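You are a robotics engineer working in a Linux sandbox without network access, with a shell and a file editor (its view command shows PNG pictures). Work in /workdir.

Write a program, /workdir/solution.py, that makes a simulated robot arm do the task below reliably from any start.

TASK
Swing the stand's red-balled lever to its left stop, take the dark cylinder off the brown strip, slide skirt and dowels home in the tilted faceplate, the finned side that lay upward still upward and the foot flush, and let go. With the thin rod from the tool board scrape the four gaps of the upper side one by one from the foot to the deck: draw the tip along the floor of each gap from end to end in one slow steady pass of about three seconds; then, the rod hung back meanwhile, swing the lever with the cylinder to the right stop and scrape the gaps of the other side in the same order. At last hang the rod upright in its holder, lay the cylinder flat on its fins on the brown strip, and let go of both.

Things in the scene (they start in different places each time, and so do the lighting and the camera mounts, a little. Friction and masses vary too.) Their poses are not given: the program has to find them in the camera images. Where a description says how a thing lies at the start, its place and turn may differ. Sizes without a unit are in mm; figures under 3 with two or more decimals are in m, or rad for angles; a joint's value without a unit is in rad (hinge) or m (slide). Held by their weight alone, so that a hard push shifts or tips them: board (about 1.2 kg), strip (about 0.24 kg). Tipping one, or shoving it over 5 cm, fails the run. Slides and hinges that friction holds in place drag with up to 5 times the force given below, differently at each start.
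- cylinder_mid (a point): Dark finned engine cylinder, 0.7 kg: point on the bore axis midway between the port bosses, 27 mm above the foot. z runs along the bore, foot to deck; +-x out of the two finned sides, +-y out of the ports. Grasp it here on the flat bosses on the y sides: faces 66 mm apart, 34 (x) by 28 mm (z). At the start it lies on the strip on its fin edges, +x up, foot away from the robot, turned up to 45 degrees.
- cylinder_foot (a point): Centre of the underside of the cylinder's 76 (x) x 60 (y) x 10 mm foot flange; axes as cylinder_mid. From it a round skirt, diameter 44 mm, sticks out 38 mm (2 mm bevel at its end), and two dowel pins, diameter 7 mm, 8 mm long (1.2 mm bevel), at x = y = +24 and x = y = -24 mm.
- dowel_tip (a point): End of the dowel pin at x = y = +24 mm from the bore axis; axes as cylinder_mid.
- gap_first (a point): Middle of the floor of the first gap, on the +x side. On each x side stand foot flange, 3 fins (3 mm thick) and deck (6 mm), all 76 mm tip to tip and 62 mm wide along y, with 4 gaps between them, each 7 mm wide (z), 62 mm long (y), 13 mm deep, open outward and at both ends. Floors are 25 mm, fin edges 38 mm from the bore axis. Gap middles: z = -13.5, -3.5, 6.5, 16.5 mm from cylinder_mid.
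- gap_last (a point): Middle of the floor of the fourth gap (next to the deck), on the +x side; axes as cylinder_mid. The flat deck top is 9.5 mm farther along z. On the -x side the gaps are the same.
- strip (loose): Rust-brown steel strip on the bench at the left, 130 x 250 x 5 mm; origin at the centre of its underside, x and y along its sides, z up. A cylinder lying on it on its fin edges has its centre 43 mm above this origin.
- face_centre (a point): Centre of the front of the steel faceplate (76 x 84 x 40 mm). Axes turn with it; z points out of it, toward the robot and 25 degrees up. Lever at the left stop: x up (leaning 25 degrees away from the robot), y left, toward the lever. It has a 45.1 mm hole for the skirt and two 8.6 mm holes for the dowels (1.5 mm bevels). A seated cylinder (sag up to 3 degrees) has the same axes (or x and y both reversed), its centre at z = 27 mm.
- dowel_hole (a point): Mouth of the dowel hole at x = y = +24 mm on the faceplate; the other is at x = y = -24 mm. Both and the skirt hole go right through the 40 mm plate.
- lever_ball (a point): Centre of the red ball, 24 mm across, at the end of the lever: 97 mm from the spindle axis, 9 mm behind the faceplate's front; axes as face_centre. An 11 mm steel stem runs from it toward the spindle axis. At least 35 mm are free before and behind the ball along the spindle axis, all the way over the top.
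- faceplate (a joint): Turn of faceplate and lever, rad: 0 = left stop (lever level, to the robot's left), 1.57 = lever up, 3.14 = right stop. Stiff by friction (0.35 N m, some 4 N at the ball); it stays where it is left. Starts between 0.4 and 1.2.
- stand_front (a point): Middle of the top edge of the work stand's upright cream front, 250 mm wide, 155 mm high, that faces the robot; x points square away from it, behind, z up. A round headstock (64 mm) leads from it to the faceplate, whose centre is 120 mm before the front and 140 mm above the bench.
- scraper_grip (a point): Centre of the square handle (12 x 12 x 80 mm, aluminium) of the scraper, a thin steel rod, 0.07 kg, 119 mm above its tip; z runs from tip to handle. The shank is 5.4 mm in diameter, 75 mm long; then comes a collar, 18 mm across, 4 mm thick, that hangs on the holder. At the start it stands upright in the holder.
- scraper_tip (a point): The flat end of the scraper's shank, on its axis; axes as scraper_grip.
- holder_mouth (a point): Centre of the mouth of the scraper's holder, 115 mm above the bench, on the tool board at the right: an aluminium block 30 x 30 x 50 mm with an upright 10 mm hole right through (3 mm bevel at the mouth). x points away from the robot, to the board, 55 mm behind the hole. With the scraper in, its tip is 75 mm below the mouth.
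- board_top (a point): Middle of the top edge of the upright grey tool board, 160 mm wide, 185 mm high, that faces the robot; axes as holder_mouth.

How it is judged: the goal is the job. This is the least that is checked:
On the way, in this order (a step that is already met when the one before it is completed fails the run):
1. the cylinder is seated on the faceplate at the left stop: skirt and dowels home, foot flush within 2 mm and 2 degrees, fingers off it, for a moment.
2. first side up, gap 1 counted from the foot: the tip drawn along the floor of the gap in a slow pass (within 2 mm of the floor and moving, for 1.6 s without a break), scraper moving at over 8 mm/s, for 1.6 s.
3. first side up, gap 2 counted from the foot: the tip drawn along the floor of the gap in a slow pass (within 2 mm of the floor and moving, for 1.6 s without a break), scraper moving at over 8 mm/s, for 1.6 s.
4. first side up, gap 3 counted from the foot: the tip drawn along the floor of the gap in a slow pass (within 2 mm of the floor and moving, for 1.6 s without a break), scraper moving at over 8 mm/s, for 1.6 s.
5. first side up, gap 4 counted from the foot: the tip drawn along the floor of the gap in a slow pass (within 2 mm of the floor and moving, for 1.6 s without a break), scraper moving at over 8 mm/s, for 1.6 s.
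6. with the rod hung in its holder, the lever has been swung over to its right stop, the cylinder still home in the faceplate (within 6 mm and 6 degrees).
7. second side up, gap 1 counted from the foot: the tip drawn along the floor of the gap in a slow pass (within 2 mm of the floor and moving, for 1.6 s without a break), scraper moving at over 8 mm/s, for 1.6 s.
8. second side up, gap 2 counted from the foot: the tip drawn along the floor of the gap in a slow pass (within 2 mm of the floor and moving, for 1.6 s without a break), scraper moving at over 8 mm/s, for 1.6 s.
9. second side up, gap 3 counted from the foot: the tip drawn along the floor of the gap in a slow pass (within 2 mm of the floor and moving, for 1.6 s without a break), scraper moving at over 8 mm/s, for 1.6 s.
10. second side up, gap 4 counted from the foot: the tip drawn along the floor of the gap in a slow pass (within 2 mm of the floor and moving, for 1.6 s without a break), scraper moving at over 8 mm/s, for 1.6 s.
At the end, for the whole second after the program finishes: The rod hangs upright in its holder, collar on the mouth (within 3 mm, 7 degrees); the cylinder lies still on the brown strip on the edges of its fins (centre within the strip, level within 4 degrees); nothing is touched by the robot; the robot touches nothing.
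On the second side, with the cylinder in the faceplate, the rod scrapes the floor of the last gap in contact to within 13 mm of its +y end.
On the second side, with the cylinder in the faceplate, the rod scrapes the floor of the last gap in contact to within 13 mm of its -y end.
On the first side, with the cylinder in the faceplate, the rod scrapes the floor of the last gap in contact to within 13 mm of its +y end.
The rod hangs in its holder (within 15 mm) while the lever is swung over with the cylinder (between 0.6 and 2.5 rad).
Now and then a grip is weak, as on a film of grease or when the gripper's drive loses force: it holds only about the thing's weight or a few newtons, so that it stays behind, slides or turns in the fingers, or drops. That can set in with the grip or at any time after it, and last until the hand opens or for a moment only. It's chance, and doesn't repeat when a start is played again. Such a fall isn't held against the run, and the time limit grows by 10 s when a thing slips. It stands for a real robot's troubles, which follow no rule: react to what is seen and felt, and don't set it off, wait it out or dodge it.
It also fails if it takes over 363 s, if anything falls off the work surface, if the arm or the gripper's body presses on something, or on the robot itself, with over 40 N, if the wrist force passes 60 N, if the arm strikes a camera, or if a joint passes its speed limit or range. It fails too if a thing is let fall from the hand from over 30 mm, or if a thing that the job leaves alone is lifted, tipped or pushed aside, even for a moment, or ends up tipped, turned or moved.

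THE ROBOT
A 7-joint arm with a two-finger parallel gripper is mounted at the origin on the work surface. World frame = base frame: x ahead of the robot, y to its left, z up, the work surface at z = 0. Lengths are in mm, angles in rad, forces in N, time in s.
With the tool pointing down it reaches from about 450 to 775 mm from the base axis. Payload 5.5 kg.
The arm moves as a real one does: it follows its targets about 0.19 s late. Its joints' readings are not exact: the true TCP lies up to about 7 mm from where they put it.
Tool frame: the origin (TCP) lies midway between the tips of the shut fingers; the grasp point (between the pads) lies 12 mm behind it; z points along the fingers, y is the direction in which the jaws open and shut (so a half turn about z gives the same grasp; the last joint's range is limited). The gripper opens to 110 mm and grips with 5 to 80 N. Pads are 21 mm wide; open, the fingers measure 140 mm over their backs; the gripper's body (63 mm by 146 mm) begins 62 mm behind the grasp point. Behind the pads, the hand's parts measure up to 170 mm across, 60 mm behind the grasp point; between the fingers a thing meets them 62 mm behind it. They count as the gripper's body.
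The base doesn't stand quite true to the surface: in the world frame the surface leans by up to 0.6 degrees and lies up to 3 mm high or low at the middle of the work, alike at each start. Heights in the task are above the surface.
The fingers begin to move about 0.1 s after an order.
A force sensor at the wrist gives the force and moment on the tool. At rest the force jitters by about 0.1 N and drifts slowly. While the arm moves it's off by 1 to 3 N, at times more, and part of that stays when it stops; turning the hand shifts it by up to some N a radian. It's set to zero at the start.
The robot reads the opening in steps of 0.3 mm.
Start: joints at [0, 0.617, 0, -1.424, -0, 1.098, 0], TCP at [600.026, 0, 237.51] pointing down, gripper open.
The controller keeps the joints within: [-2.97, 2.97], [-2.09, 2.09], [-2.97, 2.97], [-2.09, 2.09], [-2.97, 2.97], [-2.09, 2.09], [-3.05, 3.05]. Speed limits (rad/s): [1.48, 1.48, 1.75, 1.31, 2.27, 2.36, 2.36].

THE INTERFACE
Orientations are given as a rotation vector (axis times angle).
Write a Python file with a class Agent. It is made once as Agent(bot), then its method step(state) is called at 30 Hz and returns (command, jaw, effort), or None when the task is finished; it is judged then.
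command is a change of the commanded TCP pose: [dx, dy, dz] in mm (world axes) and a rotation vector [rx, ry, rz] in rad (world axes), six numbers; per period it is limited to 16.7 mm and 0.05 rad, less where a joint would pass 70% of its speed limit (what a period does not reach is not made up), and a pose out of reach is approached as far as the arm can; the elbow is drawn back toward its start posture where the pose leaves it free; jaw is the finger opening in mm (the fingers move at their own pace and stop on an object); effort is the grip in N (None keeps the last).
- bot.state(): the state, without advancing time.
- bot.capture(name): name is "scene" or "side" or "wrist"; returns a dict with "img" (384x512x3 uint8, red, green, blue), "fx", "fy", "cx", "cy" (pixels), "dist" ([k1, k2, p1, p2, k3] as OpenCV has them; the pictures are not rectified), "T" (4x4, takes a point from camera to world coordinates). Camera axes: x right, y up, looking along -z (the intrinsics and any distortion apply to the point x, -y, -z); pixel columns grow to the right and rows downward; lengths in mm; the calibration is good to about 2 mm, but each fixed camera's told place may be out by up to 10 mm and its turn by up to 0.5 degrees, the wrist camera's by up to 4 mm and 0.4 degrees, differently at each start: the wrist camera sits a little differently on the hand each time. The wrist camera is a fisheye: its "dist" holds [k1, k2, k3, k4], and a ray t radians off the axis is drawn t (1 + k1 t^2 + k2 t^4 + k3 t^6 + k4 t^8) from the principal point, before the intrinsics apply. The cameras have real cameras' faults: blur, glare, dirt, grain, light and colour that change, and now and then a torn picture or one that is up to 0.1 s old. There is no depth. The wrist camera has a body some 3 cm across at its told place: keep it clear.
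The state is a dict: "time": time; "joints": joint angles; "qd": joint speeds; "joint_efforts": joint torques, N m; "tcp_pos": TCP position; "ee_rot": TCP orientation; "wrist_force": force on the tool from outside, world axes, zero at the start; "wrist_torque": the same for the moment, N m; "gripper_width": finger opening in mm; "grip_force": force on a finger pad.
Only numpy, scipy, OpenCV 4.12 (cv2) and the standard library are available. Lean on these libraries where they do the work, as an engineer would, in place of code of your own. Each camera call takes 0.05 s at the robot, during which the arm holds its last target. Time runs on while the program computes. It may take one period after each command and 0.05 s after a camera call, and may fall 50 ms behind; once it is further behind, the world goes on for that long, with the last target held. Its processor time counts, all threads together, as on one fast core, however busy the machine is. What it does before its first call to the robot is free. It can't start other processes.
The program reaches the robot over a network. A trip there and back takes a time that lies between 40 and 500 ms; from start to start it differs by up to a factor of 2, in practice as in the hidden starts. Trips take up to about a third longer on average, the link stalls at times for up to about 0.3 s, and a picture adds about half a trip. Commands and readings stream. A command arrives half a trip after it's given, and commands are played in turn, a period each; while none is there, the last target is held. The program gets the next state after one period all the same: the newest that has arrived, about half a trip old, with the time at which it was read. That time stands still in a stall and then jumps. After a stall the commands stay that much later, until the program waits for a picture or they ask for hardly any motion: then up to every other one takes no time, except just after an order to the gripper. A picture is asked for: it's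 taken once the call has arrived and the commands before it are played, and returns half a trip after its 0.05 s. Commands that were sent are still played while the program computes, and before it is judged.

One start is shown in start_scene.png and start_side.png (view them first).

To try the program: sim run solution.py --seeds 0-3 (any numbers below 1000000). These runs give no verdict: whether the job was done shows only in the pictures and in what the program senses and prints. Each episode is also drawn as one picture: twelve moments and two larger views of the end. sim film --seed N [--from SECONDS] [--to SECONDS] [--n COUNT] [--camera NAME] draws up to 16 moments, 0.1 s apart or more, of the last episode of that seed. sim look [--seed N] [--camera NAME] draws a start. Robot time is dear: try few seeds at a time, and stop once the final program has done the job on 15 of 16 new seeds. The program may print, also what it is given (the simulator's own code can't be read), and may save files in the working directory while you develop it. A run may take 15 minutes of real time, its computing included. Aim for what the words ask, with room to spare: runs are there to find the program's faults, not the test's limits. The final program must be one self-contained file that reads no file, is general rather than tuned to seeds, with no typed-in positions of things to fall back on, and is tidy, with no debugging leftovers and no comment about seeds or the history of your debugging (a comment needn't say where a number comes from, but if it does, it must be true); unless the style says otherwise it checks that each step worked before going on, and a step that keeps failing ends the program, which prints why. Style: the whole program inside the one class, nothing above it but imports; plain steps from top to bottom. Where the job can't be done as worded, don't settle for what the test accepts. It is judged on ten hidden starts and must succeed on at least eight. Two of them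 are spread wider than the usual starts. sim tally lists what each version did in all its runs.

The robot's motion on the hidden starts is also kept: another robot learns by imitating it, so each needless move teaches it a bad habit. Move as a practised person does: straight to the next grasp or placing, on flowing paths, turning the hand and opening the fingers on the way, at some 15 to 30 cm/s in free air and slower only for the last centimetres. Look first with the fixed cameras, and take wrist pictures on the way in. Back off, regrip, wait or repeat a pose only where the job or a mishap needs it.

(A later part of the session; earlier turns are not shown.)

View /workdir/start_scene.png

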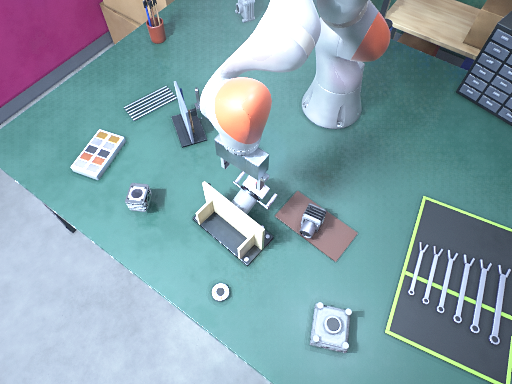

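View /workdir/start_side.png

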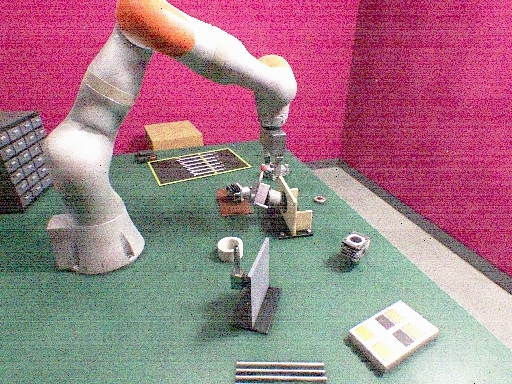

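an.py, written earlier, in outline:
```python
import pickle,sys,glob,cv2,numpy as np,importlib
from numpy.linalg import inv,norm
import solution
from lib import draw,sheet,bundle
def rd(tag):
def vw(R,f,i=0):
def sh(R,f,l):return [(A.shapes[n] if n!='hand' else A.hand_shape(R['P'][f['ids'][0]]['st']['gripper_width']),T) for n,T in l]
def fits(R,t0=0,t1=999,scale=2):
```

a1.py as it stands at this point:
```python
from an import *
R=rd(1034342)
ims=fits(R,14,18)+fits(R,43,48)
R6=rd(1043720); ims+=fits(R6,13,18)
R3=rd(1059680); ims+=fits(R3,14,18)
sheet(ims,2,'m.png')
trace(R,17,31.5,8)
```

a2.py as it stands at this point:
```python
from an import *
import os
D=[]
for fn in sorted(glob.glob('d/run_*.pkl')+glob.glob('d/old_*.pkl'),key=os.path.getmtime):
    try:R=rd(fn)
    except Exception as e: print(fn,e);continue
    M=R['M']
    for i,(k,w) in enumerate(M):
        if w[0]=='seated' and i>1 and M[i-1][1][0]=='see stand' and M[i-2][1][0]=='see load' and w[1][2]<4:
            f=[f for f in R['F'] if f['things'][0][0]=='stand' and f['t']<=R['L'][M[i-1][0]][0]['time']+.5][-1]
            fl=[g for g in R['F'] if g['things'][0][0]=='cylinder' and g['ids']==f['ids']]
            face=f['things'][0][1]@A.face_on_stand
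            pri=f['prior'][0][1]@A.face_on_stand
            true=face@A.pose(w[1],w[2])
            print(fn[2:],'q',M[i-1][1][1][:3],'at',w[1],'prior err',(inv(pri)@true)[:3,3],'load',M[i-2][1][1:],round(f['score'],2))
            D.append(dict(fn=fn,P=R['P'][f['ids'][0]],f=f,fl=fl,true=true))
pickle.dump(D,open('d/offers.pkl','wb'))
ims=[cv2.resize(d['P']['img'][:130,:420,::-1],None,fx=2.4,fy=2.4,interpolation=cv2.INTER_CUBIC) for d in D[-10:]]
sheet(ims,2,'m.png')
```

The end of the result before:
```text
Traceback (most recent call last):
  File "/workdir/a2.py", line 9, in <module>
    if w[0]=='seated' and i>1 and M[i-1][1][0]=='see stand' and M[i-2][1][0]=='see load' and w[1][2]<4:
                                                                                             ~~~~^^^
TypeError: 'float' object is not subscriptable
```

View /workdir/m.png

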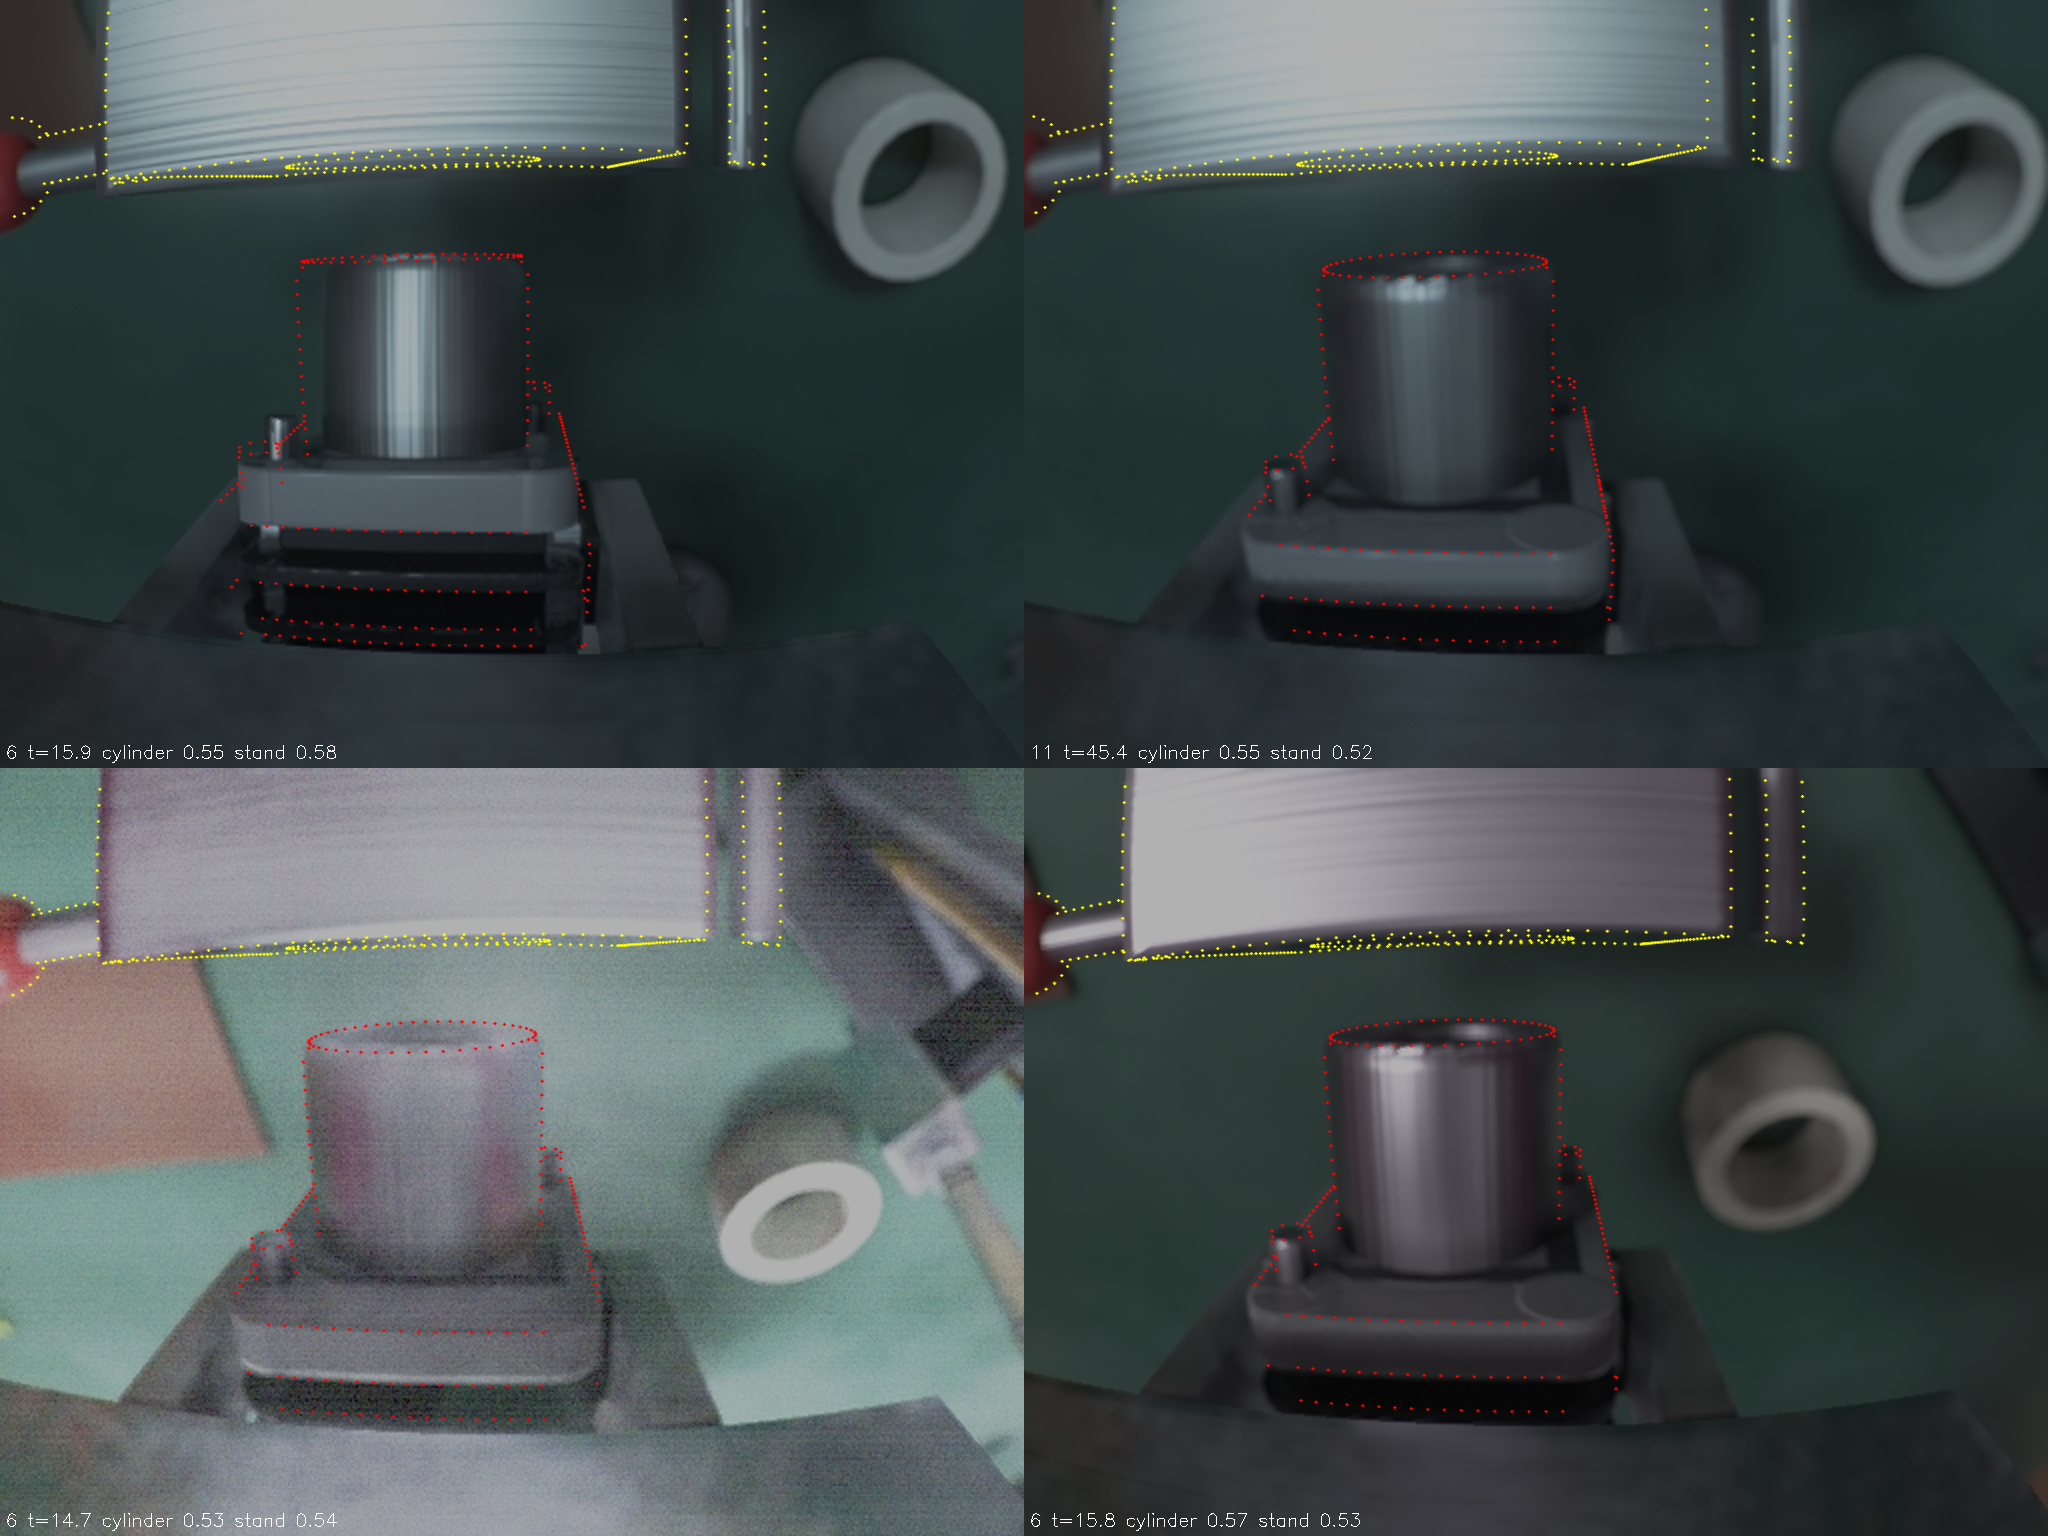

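```bash
cd /workdir && sed -i "s/and w\[1\]\[2\]<4:/and np.ndim(w[1]) and w[1][2]<4 and len(w)>2 and np.size(w[2])==3:/" a2.py && python3 a2.py
```

View /workdir/m.png

```text
old_1059680_1799228030.pkl q [-0.28 -0.48  0.21] at [-0.43 -0.14 -0.4 ] prior err [-0.71 -0.62 -0.19] load [array([0.6 , 0.58]), array([ 0.13, -0.2 ,  0.27])] 0.53
run_1045688.pkl q [-0.18  0.75  0.67] at [ 0.28 -0.24 -1.16] prior err [ 0.1   0.51 -0.49] load [array([0.82, 0.81]), array([-0.36, -0.12, -0.54])] 0.78
run_1059157.pkl q [-0.15  0.46 -0.13] at [ 0.06 -0.13 -0.88] prior err [-0.08  0.33 -1.01] load [array([0.67, 0.66]), array([-0.35, -0.13, -0.87])] 0.6
run_1056820.pkl q [-0.12  0.98  0.43] at [ 0.8  -0.76 -0.33] prior err [0.68 0.22 0.1 ] load [array([0.75, 0.71]), array([ 0.15, -0.02, -0.23])] 0.75
run_1049368.pkl q [ 0.62 -0.33 -0.24] at [ 0.3  -0.16 -0.35] prior err [ 0.92 -0.49 -0.59] load [array([0.7, 0.7]), array([-0.36, -0.24, -0.75])] 0.6
run_1059680.pkl q [-0.32 -0.45  0.29] at [-0.33 -0.17 -0.48] prior err [-0.65 -0.62 -0.19] load [array([0.6 , 0.57]), array([ 0.12, -0.19,  0.22])] 0.53
run_1043720.pkl q [-0.92  0.65  0.26] at [ 4.63 -0.92  1.52] prior err [ 3.71 -0.26  1.78] load [array([0.56, 0.53]), array([ 0.24, -0.11, -0.1 ])] 0.54
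run_1034342.pkl q [-0.32  1.   -2.89] at [ 5.22 -3.35  2.03] prior err [ 4.9  -2.35 -0.86] load [array([0.59, 0.55]), array([-0.22, -0.11,  0.15])] 0.52
```

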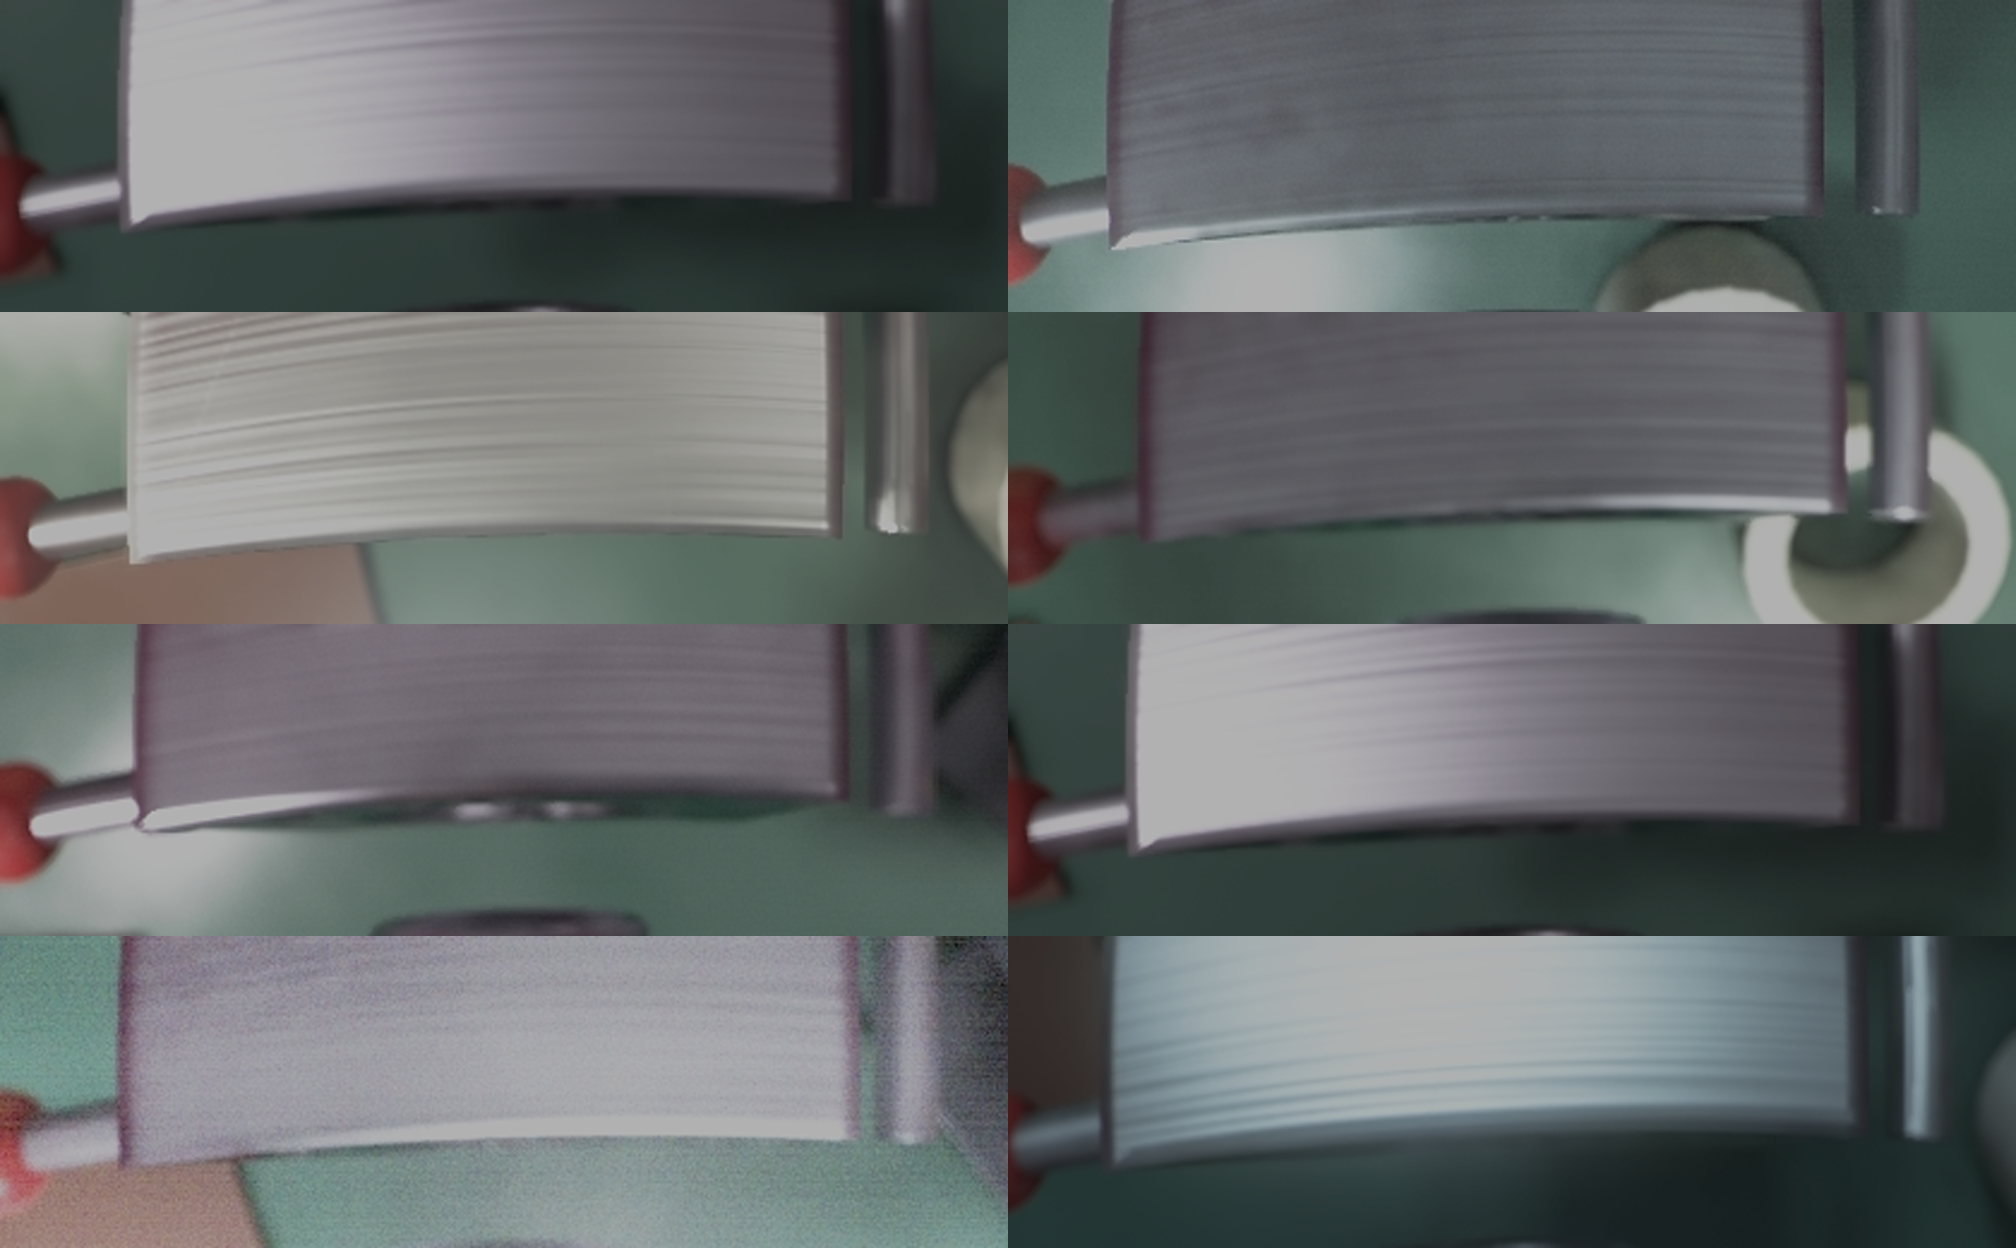

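```bash
cd /workdir && awk '/^seed 6: ran/,0' o1.txt | head -28 | cut -c1-200; cat > a1.py <<'EOF'
from an import *
R=rd(1043720)
trace(R,10.8,22,6)
R7=rd(1034342)
trace(R7,12.6,17,4)
sheet(fits(R,0,12)+fits(R,30,33),2,'m.png')
EOF
python3 a1.py
```

View /workdir/m.png

```text
seed 6: ran (127.08 s, 1.46 s of it while the program computed)
  peaks (forces smoothed over 0.04 s; joint_speed as a share of its limit): {'wrist_N': 32.54, 'joint_speed': 0.58}
  printed:
    tag 1043720
       0.6 strip [437.26  261.193  -0.001] [-269.127  210.805   42.626] 0.599
       0.6 stand [671.001  16.211   0.178] 0.586 1.205
       1.1 go 5 0 [ 8.283 32.853]
       1.1   arcs [10.751  2.078 13.134  5.099  0.   ]
       3.4 see stand [ 0.395  0.304 -0.631 -0.001 -0.001 -0.001 -0.   ] 0.576 1.205
       3.4 see stand [ 0.553 -0.153  0.367  0.001 -0.002 -0.001  0.003] 0.597 1.203
       8.1 swung -0.019 [0.123 0.25  0.227] 10.759 15.46 22.62
      8.4 s  Lever at the left stop
       8.4 go 4 0 [33.259 34.534]
       8.4   arcs [ 1.944  0.422 21.579  0.   ]
      10.7 lying [0.865 0.997 1.173] 0.772
      10.7 see strip [ 3.179  2.107  1.472  0.002 -0.    -0.001] 0.744
      12.3 board [ 472.472 -129.1      0.257] 0.674 [-195.642 -150.775   -0.249]
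      12.3 gripped 65.772 79.937
      12.3 go 2 0 [96.227 17.25 ]
      12.3   arcs [0.482 0.   ]
      14.7 see load [0.555 0.525] [ 0.238 -0.108 -0.103]
      14.7 see stand [-0.921  0.654  0.258 -0.    -0.     0.001 -0.   ] 0.535 -0.0
      24.6 seated [ 4.629 -0.919  1.522] [ 0.002 -0.004  0.   ] [ 1.307 -1.089 14.286] 0.0
     24.9 s  Cylinder seated, pushed with 14 N
      24.9 go 2 0 [13.832 28.171]
      24.9   arcs [5.071 0.   ]
      27.6 see board [ 1.449  0.023  0.336 -0.    -0.001  0.034] 0.53
      27.6 hanging [0.555 0.515 0.473 0.428 0.509 0.52  0.558 0.576 0.531]
10.80 [-237.05  408.58 -107.94] err [ 0.01 -0.11 -2.  ] F [-0.55 -0.26 -0.3 ] M [-0.01 -0.04  0.03] w91.9 g0
11.00 [-242.85  406.43  -84.51] err [  0.2   -1.12 -24.73] F [-0.69 -0.27 -0.85] M [ 0.01 -0.01  0.03] w91.9 g0
11.20 [-243.68  406.11  -54.76] err [  0.07  -0.62 -45.34] F [-1.75  0.17 -1.29] M [-0.01 -0.03  0.02] w91.9 g0
11.40 [-243.68  406.11  -34.8 ] err [ -0.09   0.08 -40.22] F [-0.18  0.13 -0.46] M [-0.02 -0.02  0.02] w91.9 g0
11.60 [-243.68  406.11  -30.58] err [ -0.02   0.11 -18.03] F [-0.89 -0.51  0.27] M [ 0.01 -0.02  0.03] w91.9 g0
11.80 [-243.68  406.11  -30.58] err [ 0.05 -0.02 -3.68] F [-1.1  -0.02  0.25] M [ 0.   -0.03  0.03] w91.9 g0
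12.00 [-243.68  406.11  -30.58] err [ 0.02 -0.02 -0.45] F [-0.55 -0.39 -0.05] M [-0.01 -0.03  0.02] w91.5 g0
12.62 [-243.68  406.12  -33.98] err [0.06 0.06 3.37] F [ 0.72 -0.22 -2.35] M [-0.14  0.27  0.  ] w65.8 g80
12.82 [-250.49  400.27  -66.23] err [ 3.09  3.1  31.71] F [-0.42 -0.19  7.99] M [0.01 0.07 0.03] w65.8 g80
13.03 [-289.07  359.21 -124.05] err [18.91 25.36 54.93] F [-1.03  0.31 10.22] M [-0.07  0.13  0.01] w65.8 g80
13.22 [-333.47  289.48 -184.44] err [31.09 53.54 49.52] F [-0.89  1.71  7.78] M [-0.2   0.09  0.  ] w65.8 g80
13.43 [-361.77  209.61 -243.12] err [28.8  67.19 42.23] F [-0.7   0.53  7.64] M [-0.12 -0.16  0.  ] w65.8 g80
13.62 [-371.44  124.11 -298.9 ] err [21.37 73.65 36.95] F [-2.56  1.21  7.34] M [-0.08 -0.43 -0.  ] w65.8 g80
13.82 [-366.3   52.4 -338.6] err [14.95 69.42 25.35] F [-3.71 -0.72  5.3 ] M [-0.03 -0.68 -0.  ] w65.8 g80
14.03 [-363.89   34.51 -346.29] err [ 8.43 35.76  8.19] F [-3.62 -1.38  6.9 ] M [ 0.11 -0.94 -0.  ] w65.8 g80
14.22 [-363.89   34.46 -346.28] err [1.94 7.81 1.25] F [-3.57 -2.42  6.55] M [ 0.17 -1.14 -0.  ] w65.8 g80
14.42 [-364.14   34.45 -346.26] err [0.47 1.07 0.34] F [-2.72 -0.02  7.23] M [ 0.03 -1.13 -0.01] w65.8 g80
14.86 [-373.65   34.39 -345.61] err [ 9.9  -0.65 -0.74] F [-2.65  0.11  6.77] M [ 0.01 -1.12 -0.  ] w65.8 g80
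15.06 [-377.66   34.38 -345.6 ] err [10.09 -0.41 -0.41] F [-2.33 -0.37  6.79] M [ 0.   -1.09 -0.  ] w65.8 g80
15.26 [-378.56   34.38 -345.6 ] err [ 3.64 -0.05  0.14] F [-3.69  0.27  7.08] M [-0.   -1.18 -0.01] w65.8 g80
15.46 [-379.46   34.38 -345.6 ] err [ 1.75 -0.01  0.22] F [-2.63  0.07  6.96] M [ 0.   -1.14  0.  ] w65.8 g80
15.66 [-380.36   34.38 -345.6 ] err [ 1.52 -0.    0.22] F [-2.26  0.18  6.76] M [ 0.02 -1.02 -0.02] w65.8 g80
15.86 [-380.52   34.24 -345.69] err [1.27 0.1  0.4 ] F [ 7.88 -0.78  4.62] M [ 0.15  0.86 -0.13] w65.8 g80
16.06 [-380.28   34.04 -345.86] err [0.86 0.26 0.62] F [15.33 -0.53  2.87] M [ 0.06  2.26 -0.2 ] w65.8 g80
16.26 [-379.94   33.85 -346.04] err [0.53 0.39 0.72] F [14.14  1.35  4.65] M [-0.27  2.15 -0.29] w65.8 g80
16.46 [-379.7    33.67 -346.23] err [0.36 0.39 0.79] F [9.77 1.02 7.34] M [-0.19  1.41 -0.21] w65.8 g80
16.66 [-379.59   33.5  -346.43] err [0.32 0.33 0.76] F [6.24 0.56 7.54] M [-0.08  0.72 -0.13] w65.8 g80
16.86 [-379.56   33.37 -346.65] err [0.33 0.28 0.74] F [4.18 0.62 7.25] M [-0.07  0.3  -0.08] w65.8 g80
17.05 [-379.58   33.26 -346.88] err [0.35 0.24 0.76] F [3.3  0.43 7.3 ] M [-0.07  0.1  -0.05] w65.8 g80
17.26 [-379.59   33.2  -346.99] err [0.36 0.16 0.62] F [2.9  0.5  7.46] M [-0.07  0.05 -0.04] w65.8 g80
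17.46 [-379.63   33.2  -347.22] err [0.39 0.1  0.73] F [2.78 0.49 7.32] M [-0.06  0.05 -0.04] w65.8 g80
17.66 [-379.67   33.19 -347.48] err [0.42 0.06 0.88] F [2.96 0.53 7.58] M [-0.07  0.05 -0.02] w65.8 g80
17.86 [-379.7    33.22 -347.73] err [ 0.43 -0.01  0.94] F [2.8  0.27 7.49] M [-0.02  0.1  -0.02] w65.8 g80
18.06 [-379.73   33.26 -347.98] err [ 0.44 -0.07  0.95] F [3.3  0.24 7.48] M [-0.    0.14  0.02] w65.8 g80
18.26 [-379.75   33.3  -348.24] err [ 0.44 -0.09  0.96] F [3.52 0.12 7.61] M [0.   0.19 0.02] w65.8 g80
18.46 [-379.77   33.36 -348.48] err [ 0.43 -0.13  0.95] F [3.66 0.16 7.74] M [0.02 0.2  0.02] w65.8 g80
18.66 [-379.79   33.41 -348.73] err [ 0.43 -0.14  0.94] F [3.55 0.02 7.56] M [0.03 0.2  0.02] w65.8 g80
18.86 [-379.81   33.46 -348.98] err [ 0.42 -0.15  0.95] F [ 3.58 -0.17  7.45] M [0.05 0.18 0.03] w65.8 g80
19.06 [-379.82   33.52 -349.22] err [ 0.41 -0.14  0.93] F [ 3.5  -0.03  7.54] M [0.03 0.14 0.01] w65.8 g80
19.26 [-379.85   33.57 -349.47] err [ 0.4  -0.14  0.93] F [3.14 0.01 7.5 ] M [0.03 0.12 0.02] w65.8 g80
19.45 [-379.89   33.64 -349.72] err [ 0.37 -0.17  0.92] F [ 2.52 -0.61  6.27] M [ 0.1  -0.03  0.11] w65.8 g80
19.66 [-379.94   33.75 -349.95] err [ 0.38 -0.26  0.88] F [ 2.34 -0.5   6.74] M [ 0.15 -0.08  0.09] w65.8 g80
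19.86 [-380.     33.8  -350.19] err [ 0.36 -0.2   0.84] F [ 1.6  -0.07  6.08] M [ 0.05 -0.2  -0.01] w65.8 g80
20.06 [-380.08   33.77 -350.45] err [ 0.39 -0.09  0.87] F [ 1.6  -0.43  6.65] M [ 0.13 -0.18  0.03] w65.8 g80
20.26 [-380.15   33.74 -350.71] err [ 0.41 -0.    0.91] F [ 1.63 -0.38  7.01] M [ 0.12 -0.22  0.01] w65.8 g80
20.45 [-380.51   33.73 -350.88] err [0.42 0.03 0.73] F [-2.84  0.2   5.98] M [ 0.02 -1.17  0.01] w65.8 g80
20.66 [-381.41   33.73 -350.88] err [1.22 0.02 0.48] F [-2.81  0.23  6.97] M [-0.   -1.13 -0.  ] w65.8 g80
20.86 [-382.31   33.73 -350.88] err [1.78 0.01 0.27] F [-2.66  0.04  6.8 ] M [ 0.   -1.13 -0.  ] w65.8 g80
21.06 [-383.21   33.73 -350.89] err [1.88 0.   0.23] F [-2.59 -0.03  7.03] M [ 0.   -1.13 -0.  ] w65.8 g80
21.26 [-384.11   33.73 -350.89] err [ 1.89 -0.    0.22] F [-2.88  0.42  7.04] M [-0.   -1.13 -0.01] w65.8 g80
21.46 [-385.01   33.73 -350.89] err [ 1.89 -0.    0.23] F [-2.71  0.26  6.55] M [ 0.01 -1.13  0.  ] w65.8 g80
21.66 [-385.91   33.73 -350.89] err [1.89 0.   0.23] F [-2.61  0.14  6.78] M [ 0.   -1.12 -0.02] w65.8 g80
21.86 [-387.39   33.72 -350.89] err [2.47 0.   0.23] F [-2.75  0.29  6.75] M [-0.01 -1.14 -0.01] w65.8 g80
13.16 [-407.72  408.21  -31.9 ] err [0.01 0.07 0.67] F [-0.12  0.32  0.37] M [-0.22  0.05 -0.  ] w65.8 g80
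13.29 [-407.71  408.14  -40.78] err [0.02 0.18 9.5 ] F [0.5  0.96 0.08] M [-0.41  0.15 -0.02] w65.8 g80
13.43 [-407.42  405.66  -66.2 ] err [-0.53  2.22 33.38] F [-0.46  0.78  3.74] M [-0.28 -0.06  0.  ] w65.8 g80
13.56 [-405.45  394.09 -102.21] err [-3.22 11.88 59.77] F [-0.33 -0.64  9.65] M [-0.02  0.07  0.  ] w65.8 g80
13.69 [-400.04  371.11 -140.04] err [-9.48 30.92 71.31] F [-0.4  -0.05  9.85] M [-0.08  0.07 -0.02] w65.8 g80
13.82 [-390.98  341.54 -176.1 ] err [-16.81  51.69  67.03] F [-0.35  1.22  7.89] M [-0.16  0.05 -0.01] w65.8 g80
13.96 [-378.69  309.02 -209.18] err [-22.63  66.93  56.15] F [-0.51  1.46  7.38] M [-0.16 -0.04 -0.02] w65.8 g80
14.09 [-363.5   274.79 -238.92] err [-26.58  75.76  44.91] F [-0.72  1.07  6.29] M [-0.1  -0.11 -0.02] w65.8 g80
14.22 [-345.75  239.47 -264.92] err [-29.12  80.86  34.42] F [0.12 0.84 6.25] M [-0.07 -0.22 -0.  ] w65.8 g80
14.36 [-325.93  203.51 -286.68] err [-30.5   84.11  24.19] F [-2.38 -0.37  7.11] M [-0.06 -0.33  0.01] w65.8 g80
14.49 [-304.75  167.33 -303.47] err [-30.64  86.27  13.46] F [-1.5  -0.63  7.48] M [-0.04 -0.45 -0.01] w65.8 g80
14.62 [-283.55  131.59 -313.94] err [-28.96  87.34   1.22] F [-2.96  0.67  7.72] M [-0.04 -0.57 -0.01] w65.8 g80
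14.76 [-265.89   98.89 -314.94] err [-23.54  85.4  -14.48] F [-2.95  0.66  5.85] M [-0.04 -0.7  -0.01] w65.8 g80
14.89 [-257.52   76.85 -306.58] err [-13.02  73.86 -30.36] F [-2.4   0.38  5.02] M [-0.01 -0.81 -0.01] w65.8 g80
15.03 [-256.69   69.28 -299.42] err [ -2.98  50.1  -33.92] F [-2.57 -0.62  5.85] M [ 0.05 -0.91 -0.  ] w65.8 g80
15.16 [-256.95   68.58 -298.05] err [  1.1   24.72 -23.12] F [-3.56 -0.81  6.45] M [ 0.17 -1.04  0.02] w65.8 g80
15.28 [-256.95   68.58 -298.05] err [  1.19   9.36 -10.74] F [-4.07 -2.57  7.22] M [ 0.17 -1.14  0.  ] w65.8 g80
15.42 [-256.95   68.58 -298.05] err [ 0.42  2.53 -3.14] F [-3.7  -0.52  7.95] M [ 0.08 -1.19  0.01] w65.8 g80
15.56 [-257.64   68.57 -297.54] err [ 0.3   0.57 -0.72] F [-3.25 -0.21  7.17] M [ 0.02 -1.18  0.01] w65.8 g80
16.02 [-275.36   68.2  -283.81] err [ 6.12  0.24 -3.15] F [-3.05  0.01  7.01] M [ 0.   -1.2   0.01] w65.8 g80
16.16 [-290.99   67.88 -271.76] err [12.32  0.44 -6.15] F [-2.39  0.04  6.78] M [ 0.   -1.16  0.  ] w65.8 g80
16.29 [-294.36   67.88 -271.29] err [13.24  0.34 -5.09] F [-2.9  -0.01  7.2 ] M [-0.   -1.1   0.01] w65.8 g80
16.43 [-294.91   67.88 -271.25] err [ 8.41  0.13 -2.21] F [-2.94 -0.49  7.03] M [-0.01 -1.05  0.  ] w65.8 g80
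16.56 [-295.51   67.88 -271.2 ] err [ 4.21  0.03 -0.65] F [-3.1  -0.02  6.92] M [-0.01 -1.03 -0.  ] w65.8 g80
16.69 [-296.1    67.88 -271.16] err [ 2.33  0.01 -0.15] F [-3.25  0.19  6.95] M [-0.01 -1.    0.  ] w65.8 g80
16.82 [-296.7    67.88 -271.11] err [ 1.83 -0.01 -0.03] F [-3.08 -0.02  7.13] M [-0.01 -0.99  0.  ] w65.8 g80
16.96 [-297.3    67.88 -271.07] err [ 1.71 -0.01  0.  ] F [-2.88 -0.1   7.08] M [-0.   -0.98  0.  ] w65.8 g80
```

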